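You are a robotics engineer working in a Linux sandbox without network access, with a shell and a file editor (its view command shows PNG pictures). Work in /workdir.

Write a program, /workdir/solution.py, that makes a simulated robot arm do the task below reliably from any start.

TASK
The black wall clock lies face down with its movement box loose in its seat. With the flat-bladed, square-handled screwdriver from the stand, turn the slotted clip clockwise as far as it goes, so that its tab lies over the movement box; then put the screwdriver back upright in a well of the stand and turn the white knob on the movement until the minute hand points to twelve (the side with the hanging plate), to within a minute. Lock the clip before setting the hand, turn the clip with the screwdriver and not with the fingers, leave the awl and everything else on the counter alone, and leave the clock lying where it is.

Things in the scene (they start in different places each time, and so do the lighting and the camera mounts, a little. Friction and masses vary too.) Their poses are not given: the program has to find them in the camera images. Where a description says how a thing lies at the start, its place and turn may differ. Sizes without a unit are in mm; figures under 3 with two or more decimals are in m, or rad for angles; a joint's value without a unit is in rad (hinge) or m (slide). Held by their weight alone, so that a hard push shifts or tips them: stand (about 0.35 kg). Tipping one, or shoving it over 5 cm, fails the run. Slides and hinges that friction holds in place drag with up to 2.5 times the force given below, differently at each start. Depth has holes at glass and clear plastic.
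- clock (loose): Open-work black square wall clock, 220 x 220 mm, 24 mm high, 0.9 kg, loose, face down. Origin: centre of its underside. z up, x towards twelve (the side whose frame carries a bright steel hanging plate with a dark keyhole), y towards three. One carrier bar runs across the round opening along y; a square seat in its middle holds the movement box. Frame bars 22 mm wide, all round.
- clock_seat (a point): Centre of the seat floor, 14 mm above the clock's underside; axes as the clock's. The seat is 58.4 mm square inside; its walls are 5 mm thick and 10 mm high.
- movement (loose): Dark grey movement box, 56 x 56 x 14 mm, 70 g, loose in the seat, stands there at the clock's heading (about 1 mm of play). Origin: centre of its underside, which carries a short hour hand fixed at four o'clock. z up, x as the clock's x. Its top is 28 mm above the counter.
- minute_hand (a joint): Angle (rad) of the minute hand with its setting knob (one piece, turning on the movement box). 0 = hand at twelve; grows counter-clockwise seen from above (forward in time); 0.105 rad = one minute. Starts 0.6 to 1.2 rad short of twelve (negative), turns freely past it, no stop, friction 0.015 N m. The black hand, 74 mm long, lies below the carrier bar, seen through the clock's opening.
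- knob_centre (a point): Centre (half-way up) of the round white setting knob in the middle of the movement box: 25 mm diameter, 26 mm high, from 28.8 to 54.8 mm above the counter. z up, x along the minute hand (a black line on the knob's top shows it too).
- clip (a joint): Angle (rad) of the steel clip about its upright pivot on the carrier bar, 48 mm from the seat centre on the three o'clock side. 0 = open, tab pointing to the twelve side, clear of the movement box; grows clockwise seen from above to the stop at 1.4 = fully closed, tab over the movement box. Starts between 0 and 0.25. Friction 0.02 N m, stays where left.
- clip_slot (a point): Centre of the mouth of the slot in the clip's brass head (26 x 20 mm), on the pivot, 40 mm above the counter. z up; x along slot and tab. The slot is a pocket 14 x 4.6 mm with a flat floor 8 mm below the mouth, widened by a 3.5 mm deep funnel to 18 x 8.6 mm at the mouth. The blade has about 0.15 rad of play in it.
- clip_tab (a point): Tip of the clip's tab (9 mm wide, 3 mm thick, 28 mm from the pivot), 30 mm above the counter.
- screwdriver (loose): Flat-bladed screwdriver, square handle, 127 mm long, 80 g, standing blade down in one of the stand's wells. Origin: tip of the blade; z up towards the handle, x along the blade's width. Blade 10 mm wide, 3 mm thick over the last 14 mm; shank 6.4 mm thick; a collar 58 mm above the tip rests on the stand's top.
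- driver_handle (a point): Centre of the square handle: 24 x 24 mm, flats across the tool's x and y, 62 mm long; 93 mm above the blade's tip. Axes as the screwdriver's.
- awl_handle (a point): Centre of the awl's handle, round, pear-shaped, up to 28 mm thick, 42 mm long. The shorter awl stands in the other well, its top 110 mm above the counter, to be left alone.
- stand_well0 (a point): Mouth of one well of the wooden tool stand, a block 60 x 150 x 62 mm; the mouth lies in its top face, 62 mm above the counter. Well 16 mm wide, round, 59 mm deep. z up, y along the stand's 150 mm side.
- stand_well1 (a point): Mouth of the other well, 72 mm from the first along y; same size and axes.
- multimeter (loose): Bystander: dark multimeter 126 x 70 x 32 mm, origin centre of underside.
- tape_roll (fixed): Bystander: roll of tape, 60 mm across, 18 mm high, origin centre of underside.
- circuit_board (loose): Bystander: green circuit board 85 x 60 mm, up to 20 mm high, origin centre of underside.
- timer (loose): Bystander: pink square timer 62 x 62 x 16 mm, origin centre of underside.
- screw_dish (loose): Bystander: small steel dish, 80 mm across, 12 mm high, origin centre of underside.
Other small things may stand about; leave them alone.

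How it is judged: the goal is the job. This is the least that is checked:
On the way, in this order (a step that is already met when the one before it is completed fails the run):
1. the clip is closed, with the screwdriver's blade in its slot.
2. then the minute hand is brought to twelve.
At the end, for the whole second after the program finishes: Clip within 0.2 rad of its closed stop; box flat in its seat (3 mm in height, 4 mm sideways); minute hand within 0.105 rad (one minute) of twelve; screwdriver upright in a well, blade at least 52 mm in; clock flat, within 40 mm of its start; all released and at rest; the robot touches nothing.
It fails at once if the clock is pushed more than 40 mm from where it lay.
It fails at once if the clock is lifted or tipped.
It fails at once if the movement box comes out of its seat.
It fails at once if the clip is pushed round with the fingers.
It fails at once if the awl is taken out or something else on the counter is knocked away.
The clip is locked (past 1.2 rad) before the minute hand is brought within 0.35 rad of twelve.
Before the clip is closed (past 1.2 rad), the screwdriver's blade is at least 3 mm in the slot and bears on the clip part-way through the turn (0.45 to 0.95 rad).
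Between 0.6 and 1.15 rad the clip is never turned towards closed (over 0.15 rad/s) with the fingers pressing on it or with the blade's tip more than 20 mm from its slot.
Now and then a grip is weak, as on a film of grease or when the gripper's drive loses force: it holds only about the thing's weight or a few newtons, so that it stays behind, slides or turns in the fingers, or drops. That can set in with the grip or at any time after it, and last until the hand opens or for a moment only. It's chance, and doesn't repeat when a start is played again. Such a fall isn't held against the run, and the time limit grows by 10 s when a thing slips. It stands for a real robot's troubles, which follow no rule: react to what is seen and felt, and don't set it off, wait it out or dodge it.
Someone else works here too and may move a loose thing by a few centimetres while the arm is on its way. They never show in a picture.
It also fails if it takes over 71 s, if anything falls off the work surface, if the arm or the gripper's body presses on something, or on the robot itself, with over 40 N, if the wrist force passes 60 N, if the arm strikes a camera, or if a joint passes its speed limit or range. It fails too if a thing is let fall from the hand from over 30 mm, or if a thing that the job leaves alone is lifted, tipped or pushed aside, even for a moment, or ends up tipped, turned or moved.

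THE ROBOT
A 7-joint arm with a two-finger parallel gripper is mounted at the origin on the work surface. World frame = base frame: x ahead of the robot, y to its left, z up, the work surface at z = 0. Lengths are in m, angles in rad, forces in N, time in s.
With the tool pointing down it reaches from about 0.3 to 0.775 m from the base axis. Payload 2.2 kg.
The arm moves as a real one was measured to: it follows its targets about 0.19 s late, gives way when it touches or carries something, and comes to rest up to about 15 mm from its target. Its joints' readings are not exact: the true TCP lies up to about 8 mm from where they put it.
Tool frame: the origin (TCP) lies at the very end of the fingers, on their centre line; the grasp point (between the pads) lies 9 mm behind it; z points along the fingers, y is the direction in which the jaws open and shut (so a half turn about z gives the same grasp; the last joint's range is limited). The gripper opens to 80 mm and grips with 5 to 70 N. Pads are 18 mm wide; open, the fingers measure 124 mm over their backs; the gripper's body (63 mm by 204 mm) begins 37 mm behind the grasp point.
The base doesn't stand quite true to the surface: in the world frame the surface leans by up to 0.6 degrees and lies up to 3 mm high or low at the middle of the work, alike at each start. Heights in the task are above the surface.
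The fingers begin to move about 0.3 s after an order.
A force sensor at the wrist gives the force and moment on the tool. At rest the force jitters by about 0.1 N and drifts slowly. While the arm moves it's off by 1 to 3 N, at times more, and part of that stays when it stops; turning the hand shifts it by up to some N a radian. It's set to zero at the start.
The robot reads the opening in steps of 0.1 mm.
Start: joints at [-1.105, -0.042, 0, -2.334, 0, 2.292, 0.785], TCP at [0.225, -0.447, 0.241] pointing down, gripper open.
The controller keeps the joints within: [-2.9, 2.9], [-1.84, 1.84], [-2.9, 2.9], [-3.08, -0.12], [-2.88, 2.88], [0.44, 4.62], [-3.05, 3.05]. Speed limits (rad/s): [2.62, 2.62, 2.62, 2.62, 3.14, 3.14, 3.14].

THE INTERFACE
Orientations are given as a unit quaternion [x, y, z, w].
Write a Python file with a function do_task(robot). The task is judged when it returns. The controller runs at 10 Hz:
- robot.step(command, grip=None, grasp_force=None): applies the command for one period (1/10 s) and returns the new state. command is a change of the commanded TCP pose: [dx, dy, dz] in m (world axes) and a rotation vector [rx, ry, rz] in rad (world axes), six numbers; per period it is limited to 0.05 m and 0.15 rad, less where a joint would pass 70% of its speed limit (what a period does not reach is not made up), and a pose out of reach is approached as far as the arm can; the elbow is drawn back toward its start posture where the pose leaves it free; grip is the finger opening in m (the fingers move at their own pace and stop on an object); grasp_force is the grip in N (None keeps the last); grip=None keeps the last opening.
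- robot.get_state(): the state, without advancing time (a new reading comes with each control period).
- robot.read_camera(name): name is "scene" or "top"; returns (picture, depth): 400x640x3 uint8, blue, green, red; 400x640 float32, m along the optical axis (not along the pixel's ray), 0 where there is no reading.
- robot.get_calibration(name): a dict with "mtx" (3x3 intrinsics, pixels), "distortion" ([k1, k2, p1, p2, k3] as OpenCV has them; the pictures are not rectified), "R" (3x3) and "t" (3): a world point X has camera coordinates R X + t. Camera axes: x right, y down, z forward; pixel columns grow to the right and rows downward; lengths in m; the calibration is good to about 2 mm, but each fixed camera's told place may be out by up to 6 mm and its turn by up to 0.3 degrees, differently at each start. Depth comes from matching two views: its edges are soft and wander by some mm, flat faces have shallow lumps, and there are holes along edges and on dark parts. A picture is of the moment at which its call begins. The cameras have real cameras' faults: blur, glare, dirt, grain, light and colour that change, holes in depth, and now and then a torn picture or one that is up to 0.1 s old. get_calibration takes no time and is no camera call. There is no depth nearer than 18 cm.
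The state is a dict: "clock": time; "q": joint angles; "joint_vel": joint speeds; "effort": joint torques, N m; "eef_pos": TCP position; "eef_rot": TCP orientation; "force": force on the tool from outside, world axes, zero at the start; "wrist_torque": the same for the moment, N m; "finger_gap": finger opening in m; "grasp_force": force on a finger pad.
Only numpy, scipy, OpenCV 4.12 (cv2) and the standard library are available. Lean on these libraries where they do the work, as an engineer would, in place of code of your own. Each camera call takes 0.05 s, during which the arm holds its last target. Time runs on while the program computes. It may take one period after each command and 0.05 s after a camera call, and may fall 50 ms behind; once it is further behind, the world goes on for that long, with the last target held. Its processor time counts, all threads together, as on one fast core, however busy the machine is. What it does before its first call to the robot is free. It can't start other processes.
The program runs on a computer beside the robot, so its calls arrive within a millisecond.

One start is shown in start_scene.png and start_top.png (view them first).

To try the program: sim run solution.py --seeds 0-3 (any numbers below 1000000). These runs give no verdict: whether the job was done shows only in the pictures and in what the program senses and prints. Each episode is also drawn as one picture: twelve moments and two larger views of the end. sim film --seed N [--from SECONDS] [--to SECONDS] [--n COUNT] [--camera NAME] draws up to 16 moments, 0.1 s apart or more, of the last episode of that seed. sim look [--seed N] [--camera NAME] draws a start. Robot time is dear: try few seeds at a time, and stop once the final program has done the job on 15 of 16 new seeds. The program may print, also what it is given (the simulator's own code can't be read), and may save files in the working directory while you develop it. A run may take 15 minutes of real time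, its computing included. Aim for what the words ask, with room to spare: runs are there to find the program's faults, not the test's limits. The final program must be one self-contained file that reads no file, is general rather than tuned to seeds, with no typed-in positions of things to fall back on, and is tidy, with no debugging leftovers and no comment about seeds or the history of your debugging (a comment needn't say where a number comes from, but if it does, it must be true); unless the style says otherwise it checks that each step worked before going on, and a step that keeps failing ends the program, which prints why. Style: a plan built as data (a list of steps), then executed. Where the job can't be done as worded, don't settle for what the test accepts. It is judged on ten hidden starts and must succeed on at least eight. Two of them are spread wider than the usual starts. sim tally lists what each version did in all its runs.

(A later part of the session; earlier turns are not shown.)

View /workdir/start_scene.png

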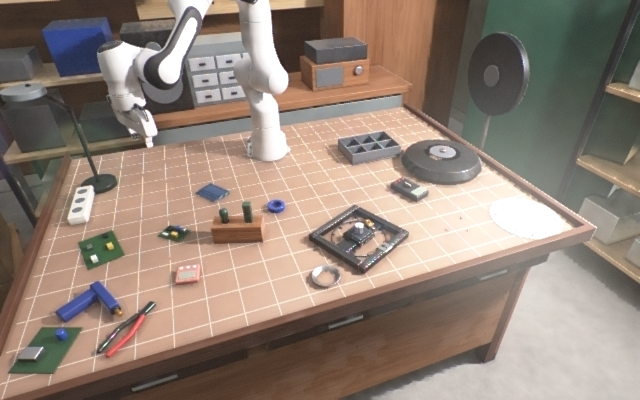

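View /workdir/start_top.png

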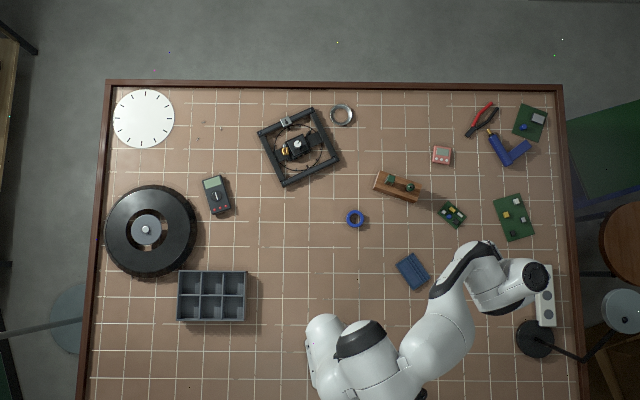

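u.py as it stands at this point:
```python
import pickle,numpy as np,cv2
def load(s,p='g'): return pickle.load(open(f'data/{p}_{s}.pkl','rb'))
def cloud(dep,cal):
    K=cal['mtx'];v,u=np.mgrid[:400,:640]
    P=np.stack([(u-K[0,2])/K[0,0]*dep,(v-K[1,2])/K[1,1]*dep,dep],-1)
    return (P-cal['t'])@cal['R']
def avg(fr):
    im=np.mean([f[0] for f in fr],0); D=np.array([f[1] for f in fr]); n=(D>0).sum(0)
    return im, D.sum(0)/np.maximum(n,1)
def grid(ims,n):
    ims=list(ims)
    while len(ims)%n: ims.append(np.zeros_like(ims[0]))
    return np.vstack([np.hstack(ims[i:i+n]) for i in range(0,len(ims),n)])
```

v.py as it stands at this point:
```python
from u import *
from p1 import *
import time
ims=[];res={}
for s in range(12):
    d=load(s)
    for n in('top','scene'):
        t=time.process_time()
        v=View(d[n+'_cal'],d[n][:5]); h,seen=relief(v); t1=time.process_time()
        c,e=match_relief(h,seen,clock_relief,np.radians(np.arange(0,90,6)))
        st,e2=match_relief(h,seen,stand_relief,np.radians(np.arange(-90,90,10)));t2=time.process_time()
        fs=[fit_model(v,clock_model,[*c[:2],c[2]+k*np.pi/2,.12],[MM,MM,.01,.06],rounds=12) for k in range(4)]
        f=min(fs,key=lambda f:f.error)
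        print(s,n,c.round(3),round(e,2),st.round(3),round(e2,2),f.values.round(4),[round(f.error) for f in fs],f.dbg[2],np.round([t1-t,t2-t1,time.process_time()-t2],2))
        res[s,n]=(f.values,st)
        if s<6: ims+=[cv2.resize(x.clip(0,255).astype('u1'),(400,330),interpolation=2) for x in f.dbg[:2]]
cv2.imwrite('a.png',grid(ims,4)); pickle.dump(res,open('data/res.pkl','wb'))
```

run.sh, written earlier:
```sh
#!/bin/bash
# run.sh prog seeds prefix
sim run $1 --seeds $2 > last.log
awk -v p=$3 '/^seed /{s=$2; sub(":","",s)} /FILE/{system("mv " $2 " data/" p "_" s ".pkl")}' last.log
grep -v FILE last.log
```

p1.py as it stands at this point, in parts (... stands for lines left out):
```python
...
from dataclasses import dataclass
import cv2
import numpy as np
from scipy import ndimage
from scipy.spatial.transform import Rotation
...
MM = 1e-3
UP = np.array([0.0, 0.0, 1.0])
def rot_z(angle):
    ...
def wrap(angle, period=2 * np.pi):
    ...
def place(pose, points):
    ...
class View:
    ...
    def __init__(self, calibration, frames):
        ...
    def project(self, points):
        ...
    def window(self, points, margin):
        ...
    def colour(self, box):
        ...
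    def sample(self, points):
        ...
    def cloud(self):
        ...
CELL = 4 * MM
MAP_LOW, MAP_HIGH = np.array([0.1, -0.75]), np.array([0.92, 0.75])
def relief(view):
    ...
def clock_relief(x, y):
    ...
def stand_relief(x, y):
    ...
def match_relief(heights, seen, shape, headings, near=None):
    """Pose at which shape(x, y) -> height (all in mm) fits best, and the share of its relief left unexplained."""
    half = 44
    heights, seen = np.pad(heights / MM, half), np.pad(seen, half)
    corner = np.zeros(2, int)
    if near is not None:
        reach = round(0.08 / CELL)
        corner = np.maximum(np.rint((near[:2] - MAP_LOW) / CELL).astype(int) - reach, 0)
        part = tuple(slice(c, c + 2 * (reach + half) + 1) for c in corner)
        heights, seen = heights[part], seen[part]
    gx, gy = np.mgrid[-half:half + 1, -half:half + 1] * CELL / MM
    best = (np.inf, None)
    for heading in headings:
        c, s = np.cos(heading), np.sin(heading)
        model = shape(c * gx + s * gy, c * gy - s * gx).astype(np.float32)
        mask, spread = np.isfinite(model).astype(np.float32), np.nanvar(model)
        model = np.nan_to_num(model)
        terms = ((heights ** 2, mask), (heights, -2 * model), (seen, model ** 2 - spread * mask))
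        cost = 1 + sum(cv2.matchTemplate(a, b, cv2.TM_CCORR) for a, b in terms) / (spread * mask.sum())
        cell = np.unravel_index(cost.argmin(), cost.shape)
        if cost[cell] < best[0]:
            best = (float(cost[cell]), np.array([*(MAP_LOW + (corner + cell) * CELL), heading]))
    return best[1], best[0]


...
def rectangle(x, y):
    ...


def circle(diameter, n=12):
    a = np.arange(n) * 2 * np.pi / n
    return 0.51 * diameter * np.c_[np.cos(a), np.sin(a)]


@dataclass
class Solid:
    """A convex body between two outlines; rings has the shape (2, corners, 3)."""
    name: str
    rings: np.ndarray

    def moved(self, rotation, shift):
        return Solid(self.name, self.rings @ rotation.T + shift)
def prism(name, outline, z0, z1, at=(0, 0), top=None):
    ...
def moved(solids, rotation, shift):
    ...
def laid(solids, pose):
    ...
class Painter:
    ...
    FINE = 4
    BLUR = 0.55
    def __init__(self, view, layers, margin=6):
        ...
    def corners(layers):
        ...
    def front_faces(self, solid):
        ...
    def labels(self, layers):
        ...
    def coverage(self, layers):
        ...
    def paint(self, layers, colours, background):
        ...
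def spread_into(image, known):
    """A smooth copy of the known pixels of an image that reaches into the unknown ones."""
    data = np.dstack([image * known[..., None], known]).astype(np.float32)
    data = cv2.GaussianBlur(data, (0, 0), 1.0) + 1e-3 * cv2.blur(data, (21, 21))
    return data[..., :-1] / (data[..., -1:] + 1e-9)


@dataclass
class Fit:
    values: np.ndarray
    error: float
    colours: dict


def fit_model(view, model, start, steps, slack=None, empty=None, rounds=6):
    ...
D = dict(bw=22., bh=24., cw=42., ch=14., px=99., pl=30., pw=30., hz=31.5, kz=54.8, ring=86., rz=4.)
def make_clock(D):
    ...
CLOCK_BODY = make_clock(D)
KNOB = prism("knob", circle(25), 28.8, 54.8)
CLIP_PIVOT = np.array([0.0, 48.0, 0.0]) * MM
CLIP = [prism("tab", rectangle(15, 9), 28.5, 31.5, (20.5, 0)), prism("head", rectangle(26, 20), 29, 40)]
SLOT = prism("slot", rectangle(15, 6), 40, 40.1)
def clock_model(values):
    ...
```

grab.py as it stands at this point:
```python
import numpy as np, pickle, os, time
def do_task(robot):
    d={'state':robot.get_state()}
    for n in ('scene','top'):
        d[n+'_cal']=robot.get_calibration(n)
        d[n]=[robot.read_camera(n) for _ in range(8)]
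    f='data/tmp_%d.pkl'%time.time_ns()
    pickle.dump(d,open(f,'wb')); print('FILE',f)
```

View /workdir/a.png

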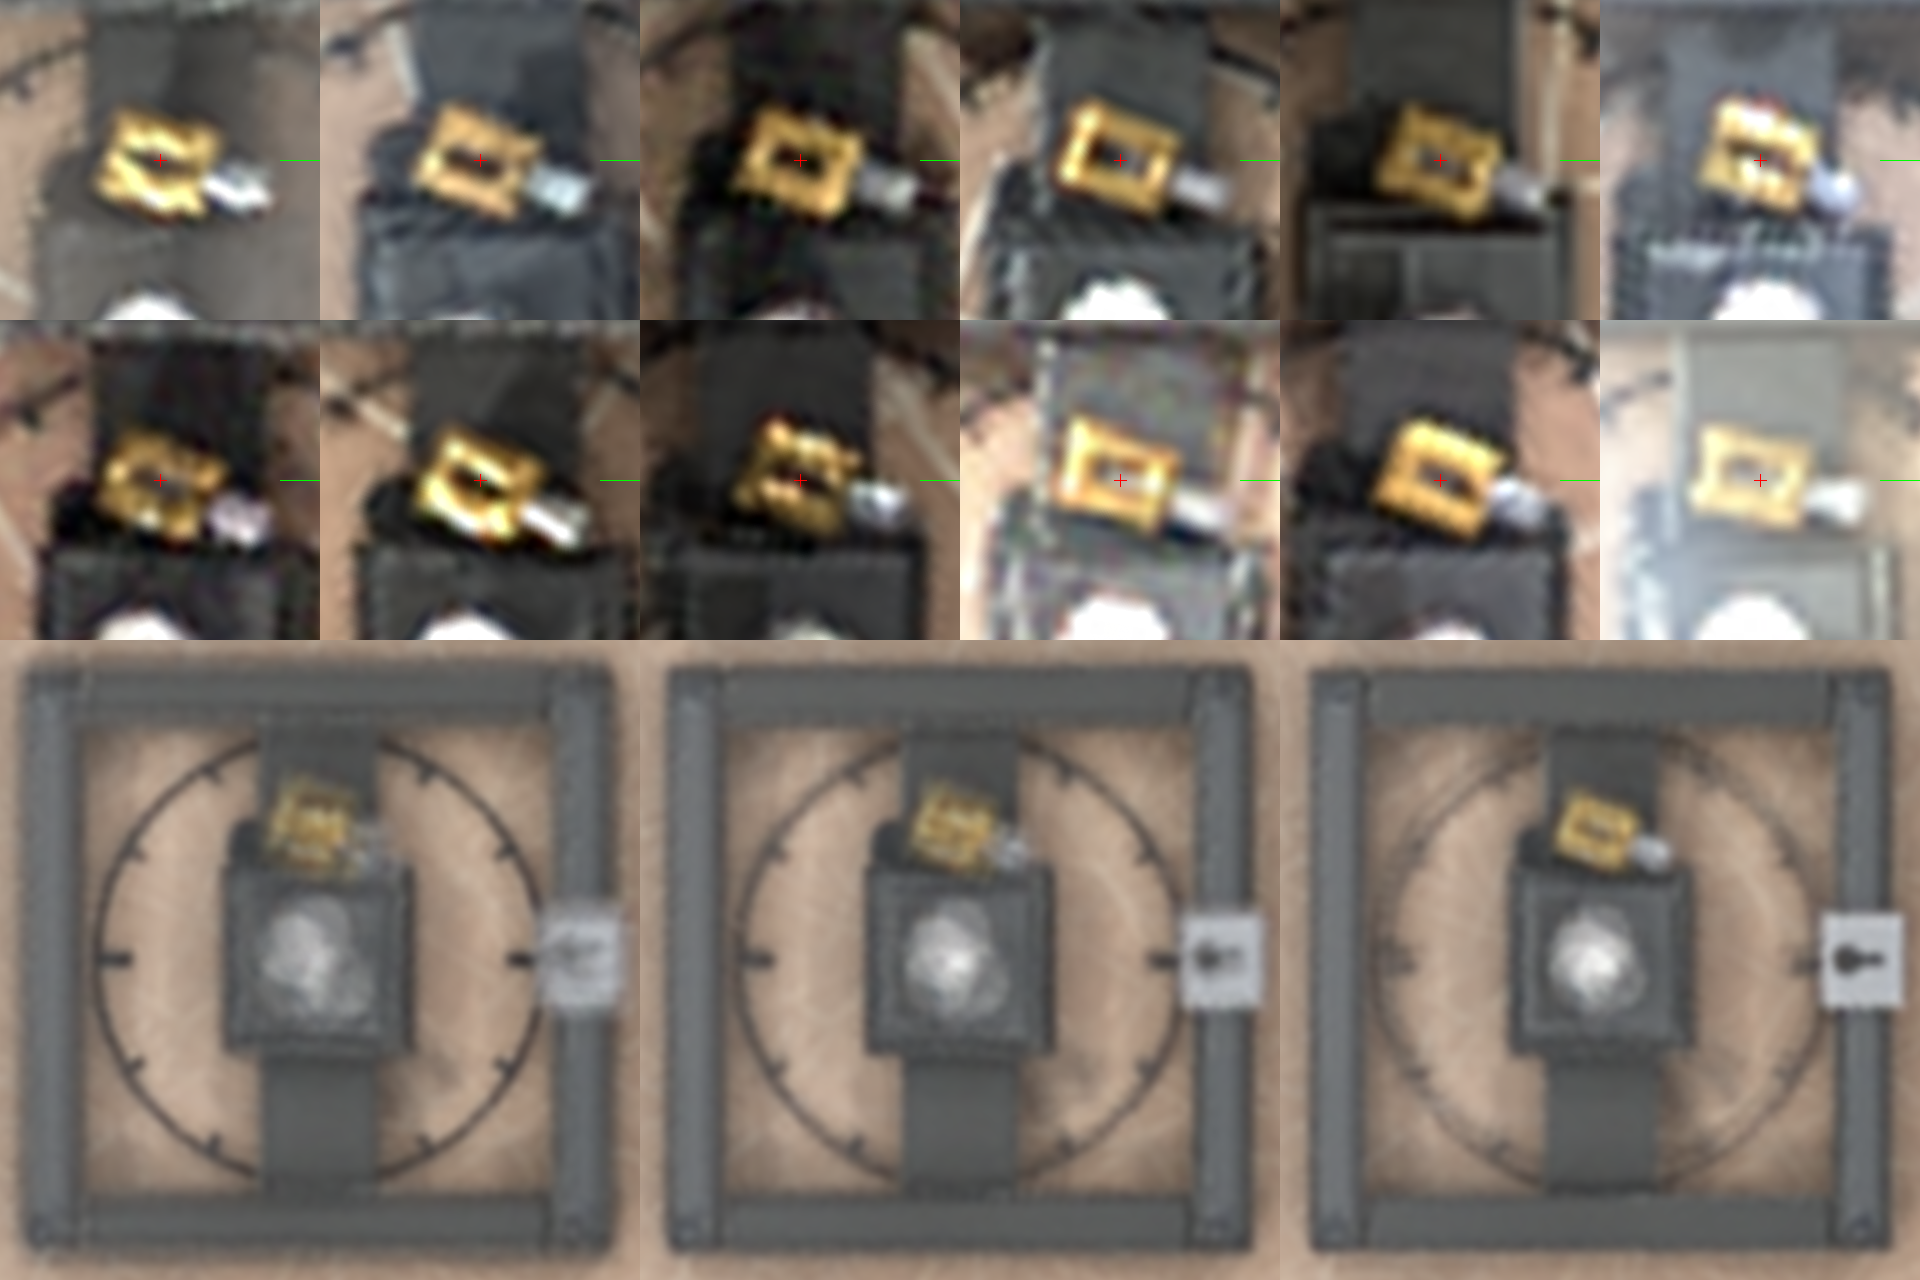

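```bash
cd /workdir; python3 - <<'E'
s=open('p1.py').read()
s=s[:s.index('@dataclass\nclass Fit')]
s=s.replace("""        cell = np.unravel_index""","""        cost[~reachable] = np.inf
        cell = np.unravel_index""").replace("""    best = (np.inf, None)
""","""    spots = MAP_LOW + (corner + np.dstack(np.indices(np.subtract(heights.shape, 2 * half)))) * CELL
    reachable = abs(np.linalg.norm(spots, axis=2) - 0.54) < 0.27
    best = (np.inf, None)
""").replace("*(MAP_LOW + (corner + cell) * CELL)","*spots[cell]")
s+='''class Comparison:
    """A model, model(values) -> layers of solids, held against one picture.

    Every face gets the colour that suits the picture best, so the light does not matter. The
    background comes from the view `empty` if there is one, else from the model's surroundings.
    Pixels behind the solids `hidden_by` are left out.
    """

    def __init__(self, view, model, values, empty=None, hidden_by=()):
        self.model = model
        self.painter = Painter(view, model(values))
        box = self.painter.box
        self.image = view.colour(box)
        self.behind = None if empty is None else empty.colour(box)
        hidden = np.zeros(self.image.shape[:2], np.uint8)
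        for solid in hidden_by:
            uv = np.rint(view.project(solid.rings.reshape(-1, 3)) - box[:2]).astype(np.int32)
            cv2.fillConvexPoly(hidden, cv2.convexHull(uv), 1)
        self.visible = hidden == 0

    def background(self, clear):
        if self.behind is None:
            return spread_into(self.image, clear)
        clear = ndimage.binary_erosion(clear, border_value=1)
        light = spread_into(np.dstack([self.image.mean(2), self.behind.mean(2)]), clear) + 5
        return self.behind * light[..., :1] / light[..., 1:]

    def compare(self, values):
        """Choose the colours for these values; returns the pixels concerned, their misfit and the background."""
        cover = self.painter.coverage(self.model(values))
        clear = cover[..., 0] > 0.97
        background = self.background(clear & self.visible)
        used = ndimage.binary_dilation(~clear) & self.visible
        shares = cover[used][:, 1:]
        miss = self.image - cover[..., :1] * background
        self.colours = np.linalg.solve(shares.T @ shares + 0.02 * np.eye(shares.shape[1]),
                                       shares.T @ miss[used] + 0.02 * self.image.mean((0, 1))).clip(0, 255)
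        miss[used] -= shares @ self.colours
        self.error = float(np.sqrt((miss[self.visible] ** 2).mean()))
        return used, miss[used], background

    def normal_equations(self, values, steps):
        used, miss, background = self.compare(values)
        size = (miss ** 2).mean(1)
        weight = np.repeat(1 / (max(12 * np.median(size), 150.0) + size), 3)

        def drawn(v):
            return self.painter.paint(self.model(v), self.colours, background)[used].ravel()

        slopes = np.array([drawn(values + d) - drawn(values - d) for d in np.diag(steps)]) / 2
        return (slopes * weight) @ slopes.T, (slopes * weight) @ miss.ravel()


def fit(comparisons, start, steps, slack=None, rounds=10):
    """Gauss-Newton fit of a model's values to one or more pictures.

    steps: a change of each value that shifts the drawing by a fraction of a pixel.
    slack: how far each value is expected to lie from its start.
    """
    start, steps = np.array(start, float), np.array(steps, float)
    prior = (steps / (30 * steps if slack is None else np.array(slack))) ** 2
    values = start.copy()
    for _ in range(rounds):
        matrix, pull = map(sum, zip(*(c.normal_equations(values, steps) for c in comparisons)))
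        change = np.linalg.solve(matrix + np.diag(prior), pull - prior * (values - start) / steps)
        values += np.clip(1.3 * change, -4, 4) * steps
        if np.abs(change).max() < 0.06:
            break
    return values


# ---------------------------------------------------------------- the things

CLOCK_BODY = [
    [prism("dial", rectangle(2.2, 22), 8, 8.5, (83, 0)).moved(rot_z(i * np.pi / 12), 0) for i in range(24)],
    [prism("carrier", rectangle(42, 176), 9, 14)],
    [prism(f"bar{i}", rectangle(22, 220), 0, 23.5, (99, 0), rectangle(19, 217)).moved(rot_z(i * np.pi / 2), 0)
     for i in range(4)] + [prism("seat", rectangle(68, 68), 10, 24)],
    [prism("plate", rectangle(30, 35), 24, 25.5, (98, 0)), prism("box", rectangle(56, 56), 24, 28)],
    [prism("keyhole", rectangle(18, 7), 25.5, 25.6, (96, 0))]]
KNOB = prism("knob", circle(25), 28.8, 54.8)
CLIP_PIVOT = np.array([0.0, 48.0, 0.0]) * MM
CLIP = [prism("tab", rectangle(15, 9), 28.5, 31.5, (20.5, 0)), prism("head", rectangle(26, 20), 29, 40),
        prism("slot", rectangle(15, 5), 40, 40.1)]

STAND = prism("stand", rectangle(60, 150), 0, 62)
WELL = np.array([0.0, 36.0, 62.0]) * MM
AWL = [prism("ferrule", circle(20), 62, 70), prism("neck", circle(17), 70, 96, top=circle(28)),
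       prism("crown", circle(28), 96, 108, top=circle(19))]
COLLAR = 58 * MM
DRIVER = [prism("collar", circle(22), 58, 62), prism("handle", rectangle(24, 24), 62, 124),
          prism("cap", rectangle(23, 23), 124, 127, top=rectangle(20, 20))]


def clock_model(values):
    """values: x, y, heading, and the tab's angle clockwise from twelve."""
    tab, head, slot = moved(CLIP, rot_z(-values[3]), CLIP_PIVOT)
    return [laid(layer, values) for layer in CLOCK_BODY + [[tab], [head], [slot], [KNOB]]]


def driver_in_stand(values):
    """Rotation and tip of the screwdriver in the stand's frame; values: collar shift (2), lean (2), turn."""
    rotation = Rotation.from_rotvec([values[2], values[3], 0]).as_matrix() @ rot_z(values[4])
    return rotation, WELL + [values[0], values[1], 0] - COLLAR * rotation[:, 2]


def stand_model(pose, driver):
    """The stand's frame is taken so that the screwdriver is in the well on its +y side."""
    tools = moved(AWL, np.eye(3), [0, -WELL[1], 0]) + moved(DRIVER, *driver_in_stand(driver))
    return [laid([solid], pose) for solid in [STAND] + tools]
'''
open('p1.py','w').write(s)
E
cat >> u.py <<'E'
def show(c,vals,size=(320,320)):
    u,m,b=c.compare(vals)
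    return [cv2.resize(x.clip(0,255).astype('u1'),size,interpolation=2) for x in (c.image,c.painter.paint(c.model(vals),c.colours,b)*(0.5+0.5*c.visible[...,None]))]
E
cat > v.py <<'E'
from u import *
from p1 import *
import time
np.set_printoptions(suppress=True,linewidth=200)
ims=[]
for s in range(12):
    d=load(s)
    T,S=[View(d[n+'_cal'],d[n][:5]) for n in('top','scene')]
    h,seen=relief(T)
    st,e=match_relief(h,seen,stand_relief,np.radians(np.arange(-90,90,10)))
    hh=ndimage.maximum_filter(cv2.blur(h,(3,3)),7)
    tops=[hh[tuple(np.rint((place(st,WELL*[1,k,1])[:2]-MAP_LOW)/CELL).astype(int))] for k in(1,-1)]
    if tops[1]>tops[0]: st[2]+=np.pi
    ss,e2=match_relief(*relief(S),stand_relief,[st[2]],near=st)
    t=time.process_time()
    v0=np.r_[st[:2],ss[:2],st[2],np.zeros(5)]
    cs=[Comparison(T,lambda v:stand_model(v[[0,1,4]],v[5:]),v0),Comparison(S,lambda v:stand_model(v[2:5],v[5:]),v0)]
    v=fit(cs,v0,[MM]*4+[.02,MM,MM,.02,.02,.08],[.01]*4+[.2,3*MM,3*MM,.06,.06,.5],rounds=20)
    print(s,np.round(tops,3),((v-v0)[:4]/MM).round(1),v[4].round(2),(v[5:7]/MM).round(1),v[7:].round(2),round(time.process_time()-t,2))
    for c in cs: ims+=show(c,v,(240,240))
cv2.imwrite('a.png',grid(ims,8))
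E
OPENBLAS_NUM_THREADS=1 python3 v.py
```

View /workdir/a.png

```text
0 [0.115 0.094] [-5.5  3.  -2.8  3.4] -0.35 [2.3 0.5] [ 0.   -0.    0.05] 0.21
1 [0.091 0.116] [-4.1  1.9 11.8 -0.8] 3.18 [4.  0.6] [ 0.01 -0.08 -0.13] 0.45
2 [0.123 0.091] [ 0.8  2.2 11.  -3. ] -0.24 [0.9 0.6] [ 0.   -0.03  0.08] 0.47
3 [0.091 0.121] [-0.5 -3.8 -1.7 -2.3] 3.15 [ 1.9 -2. ] [-0.01 -0.09 -0.02] 0.33
4 [0.095 0.118] [-3.  -0.4  2.2 -0.2] 3.13 [ 0.1 -0.3] [ 0.01 -0.01 -0.13] 0.25
5 [0.123 0.093] [-2.  -0.   4.5  0.7] -0.19 [-0.2 -2.8] [-0.06  0.06  0.2 ] 0.32
6 [0.12  0.093] [-2.9 -0.7  8.6 -0.4] 0.23 [-0.2 -0.4] [-0.    0.04 -0.03] 0.49
7 [0.094 0.118] [-6.1  1.6  4.4 -2.1] 2.99 [-1.8 -0.4] [ 0.01 -0.04  0.03] 0.46
8 [0.089 0.119] [-4.3 -1.2 13.6  1.4] 2.95 [-5.8  0.6] [0.01 0.03 0.25] 0.48
9 [0.115 0.092] [-2.1  0.9  5.   1.8] -0.31 [ 0.4 -0.5] [-0.03  0.    0.21] 0.48
10 [0.089 0.119] [-5.6  3.4  5.5  2.5] 3.03 [-0.3  0.1] [-0.   -0.02  0.2 ] 0.4
11 [0.095 0.123] [-6.1  2.2  3.8  1.3] 3.15 [6.  0.4] [ 0.02 -0.13  0.16] 0.34
```

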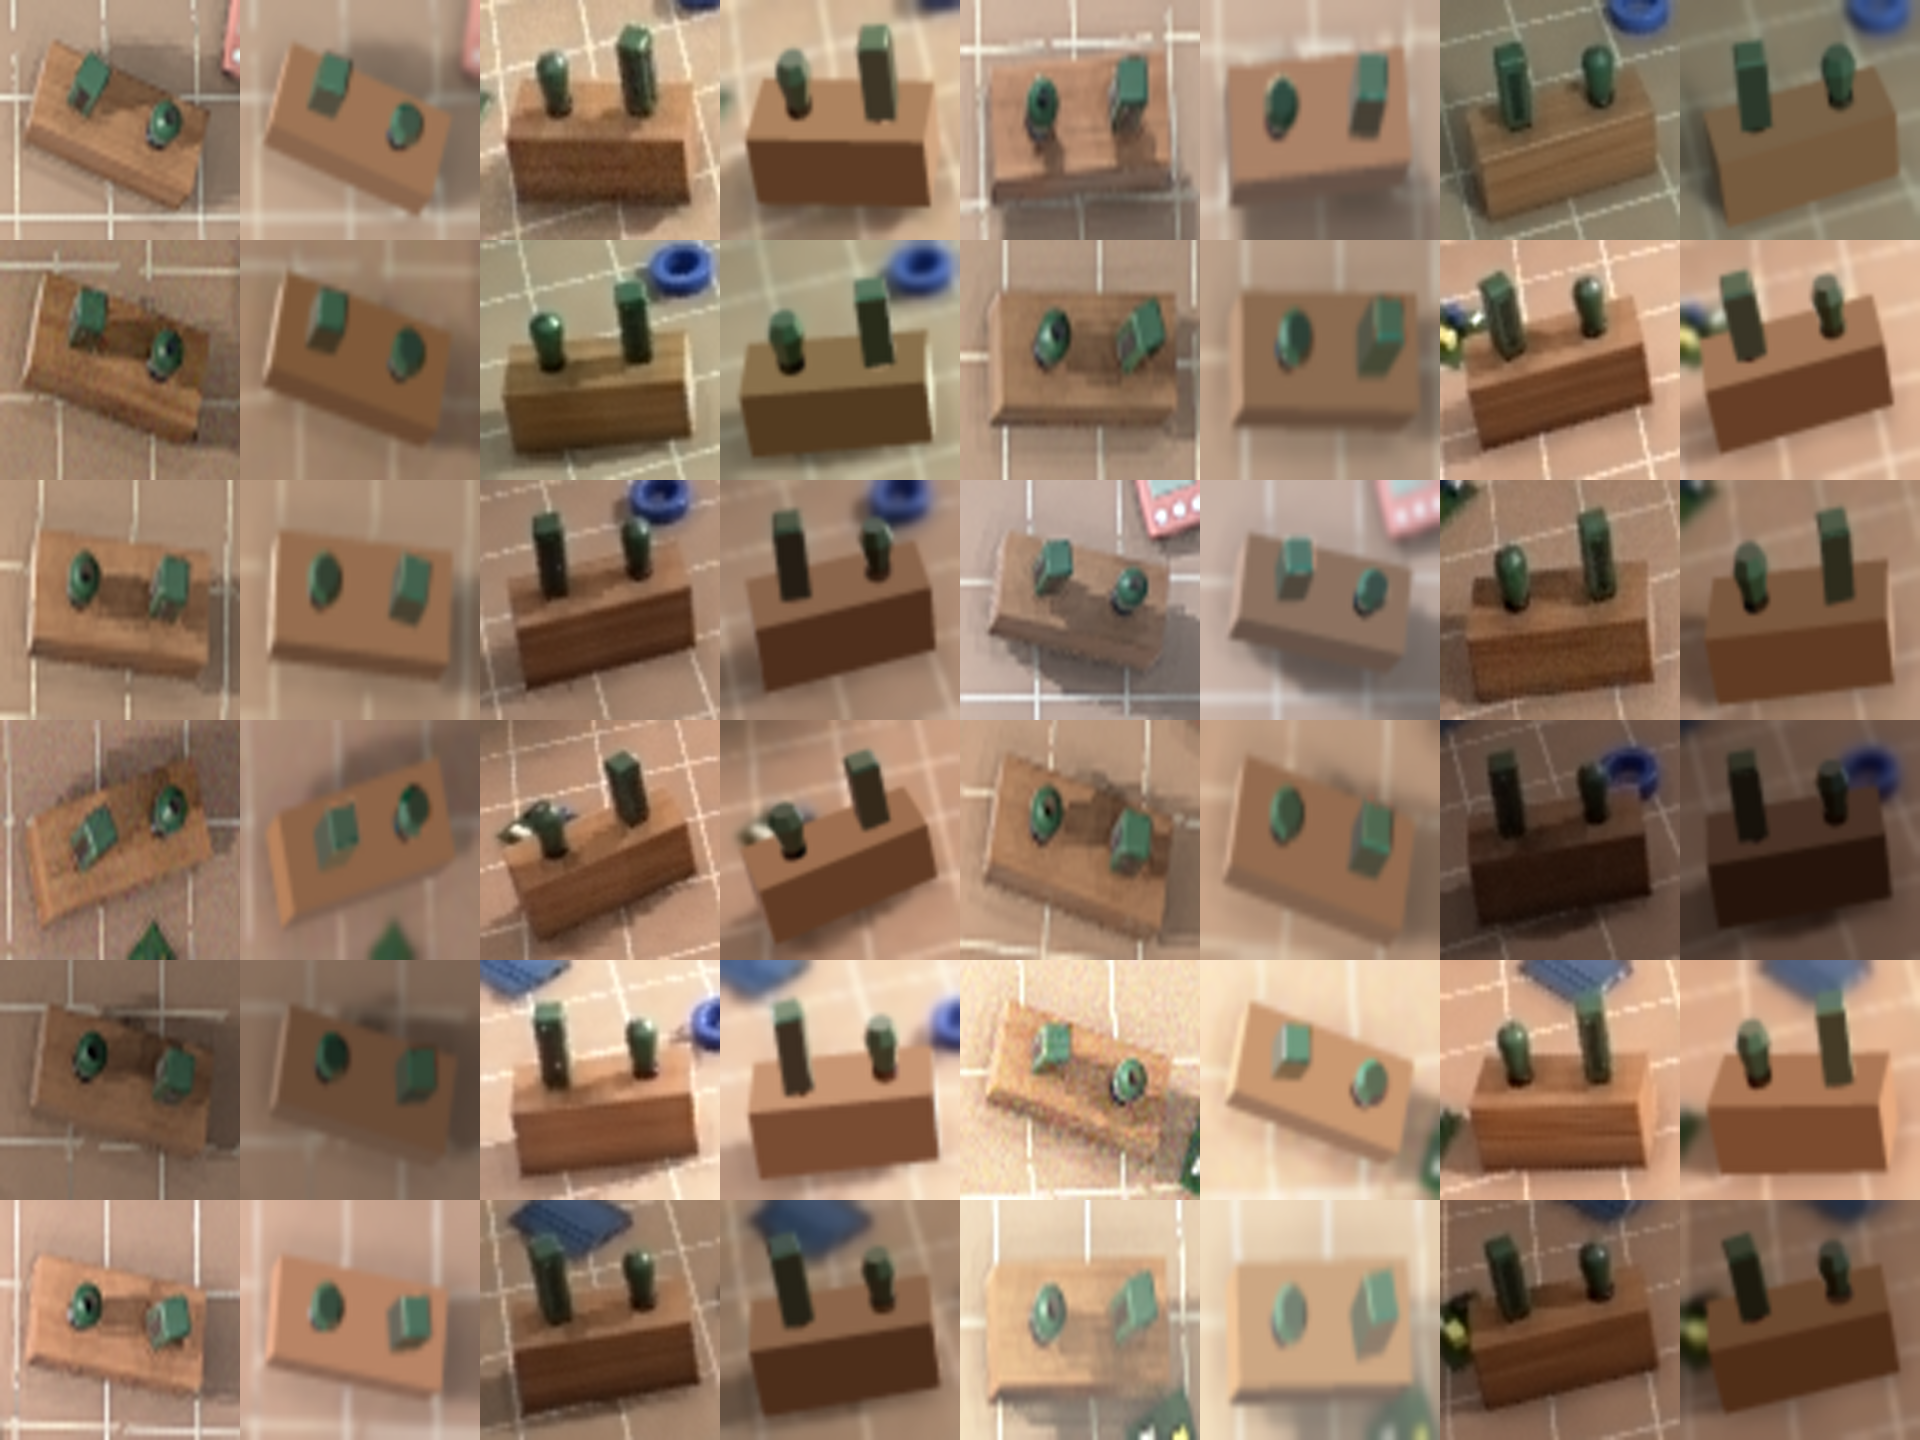

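```bash
cd /workdir; cat > e1.py <<'E'
import numpy as np, pickle, time
from scipy.spatial.transform import Rotation as Ro
def do_task(robot):
    s=robot.get_state(); L=[]; P=[]
    c={'p':s['eef_pos'].copy(),'R':Ro.from_quat(s['eef_rot'])}
    def st(d,**k):
        d=np.array(d,float); s=robot.step(d,**k); c['p']=c['p']+d[:3]; c['R']=Ro.from_rotvec(d[3:])*c['R']
        L.append((c['p'],c['R'].as_quat(),s))
    def go(p,yaw,n,w=10,**k):
        R=Ro.from_euler('xz',[np.pi,yaw]); d=np.r_[p-c['p'],(R*c['R'].inv()).as_rotvec()]
        u=np.linspace(0,1,n+1); u=u*u*(3-2*u)
        for f in np.diff(u): st(d*f,**k)
        for _ in range(w): st([0]*6)
    def pic():
        P.append((robot.get_state(),{n:[robot.read_camera(n) for _ in range(3)] for n in('scene','top')}))
    pic()
    go(np.array([.55,-.2,.17]),0,20,grip=.056); pic()
    for ax in range(3):
        for sg,n in((1,10),(-1,20),(1,10)):
            for _ in range(n): st(np.eye(6)[ax]*sg*.001)
        for _ in range(4): st([0]*6)
    go(np.array([.6,.2,.15]),0,20,grip=.024); pic()
    go(np.array([.6,.2,.15]),1.5,15); pic()
    go(np.array([.6,.2,.15]),0,15); 
    go(np.array([.6,.2,.12]),0,15); 
    go(np.array([.6,.2,.12]),0.1,10); 
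    f='data/tmp_%d.pkl'%time.time_ns()
    pickle.dump((L,P,{n:robot.get_calibration(n) for n in('scene','top')}),open(f,'wb')); print('FILE',f)
E
./run.sh e1.py 3-4 e; python3 -c "import matplotlib"
cat >> u.py <<'E'
def plot(t,series,W=1800,H=200):
    out=[]
    for name,y in series:
        y=np.array(y,float).reshape(len(t),-1); im=np.full((H,W,3),255,'u1'); lo,hi=y.min(),y.max()+1e-9
        X=lambda t:60+(t-t0)/(t1-t0)*(W-70); t0,t1=t[0],t[-1]; Y=lambda y:H-8-(y-lo)/(hi-lo)*(H-16)
        for k in range(int(t0)+1,int(t1)+1): cv2.line(im,(int(X(k)),0),(int(X(k)),H),(230,)*3); cv2.putText(im,str(k),(int(X(k)),H-2),0,.35,(0,0,0))
        for v in np.linspace(lo,hi,5): cv2.putText(im,'%.3g'%v,(0,int(Y(v))+4),0,.4,(0,0,0)); cv2.line(im,(60,int(Y(v))),(W,int(Y(v))),(235,)*3)
        cv2.line(im,(60,int(Y(0))),(W,int(Y(0))),(150,)*3)
        for j in range(y.shape[1]): cv2.polylines(im,[np.c_[X(np.array(t)),Y(y[:,j])].astype('i4')],False,[(0,0,255),(0,160,0),(255,0,0),(0,0,0),(200,0,200),(200,200,0),(0,160,255)][j],1,16)
        cv2.putText(im,name,(70,15),0,.5,(0,0,0)); im[-1]=0; out.append(im)
    return np.vstack(out)
E
cat > v3.py <<'E'
from u import *
from scipy.spatial.transform import Rotation as Ro
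o=[];ims=[]
from p1 import View
for s in(3,4):
    L,P,C=load(s,'e'); g=lambda k:np.array([l[2][k] for l in L]); t=g('clock'); cp=np.array([l[0] for l in L])
    e=(Ro.from_quat(g('eef_rot'))*Ro.from_quat([l[1] for l in L]).inv()).as_rotvec()
    ref=np.where((cp[:,1]<0)[:,None],[.55,-.2,.17],[.6,.2,.15])
    o.append(plot(t,[('pos',np.clip(np.c_[g('eef_pos')-ref,cp-ref]*1e3,-20,20)),('rot err',e.clip(-.05,.05)),('F',g('force')),('T',g('wrist_torque'))],H=220))
    for st,fr in P[1:]:
        for n in fr:
            v=View(C[n],fr[n]); ims.append(cv2.resize(v.colour(v.window(st['eef_pos']+[0,0,.05],50)).astype('u1'),(480,480),interpolation=2))
cv2.imwrite('a.png',np.vstack(o)); cv2.imwrite('b.png',grid(ims,4))
E
python3 v3.py
```

View /workdir/a.png

View /workdir/b.png

```text
seed 3: ran (31.28 s, 0.08 s of it while the program computed)
  peaks (forces smoothed over 0.04 s; joint_speed as a share of its limit): {'wrist_N': 0.95, 'joint_speed': 0.45}
  printed:
seed 4: ran (31.2 s)
  peaks (forces smoothed over 0.04 s; joint_speed as a share of its limit): {'wrist_N': 0.95, 'joint_speed': 0.45}
  printed:
seed 3 drawn, picture: /workdir/pics/film_16_3.png
seed 4 drawn, picture: /workdir/pics/film_16_4.png
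2 run
Traceback (most recent call last):
  File "<string>", line 1, in <module>
    import matplotlib
ModuleNotFoundError: No module named 'matplotlib'
```

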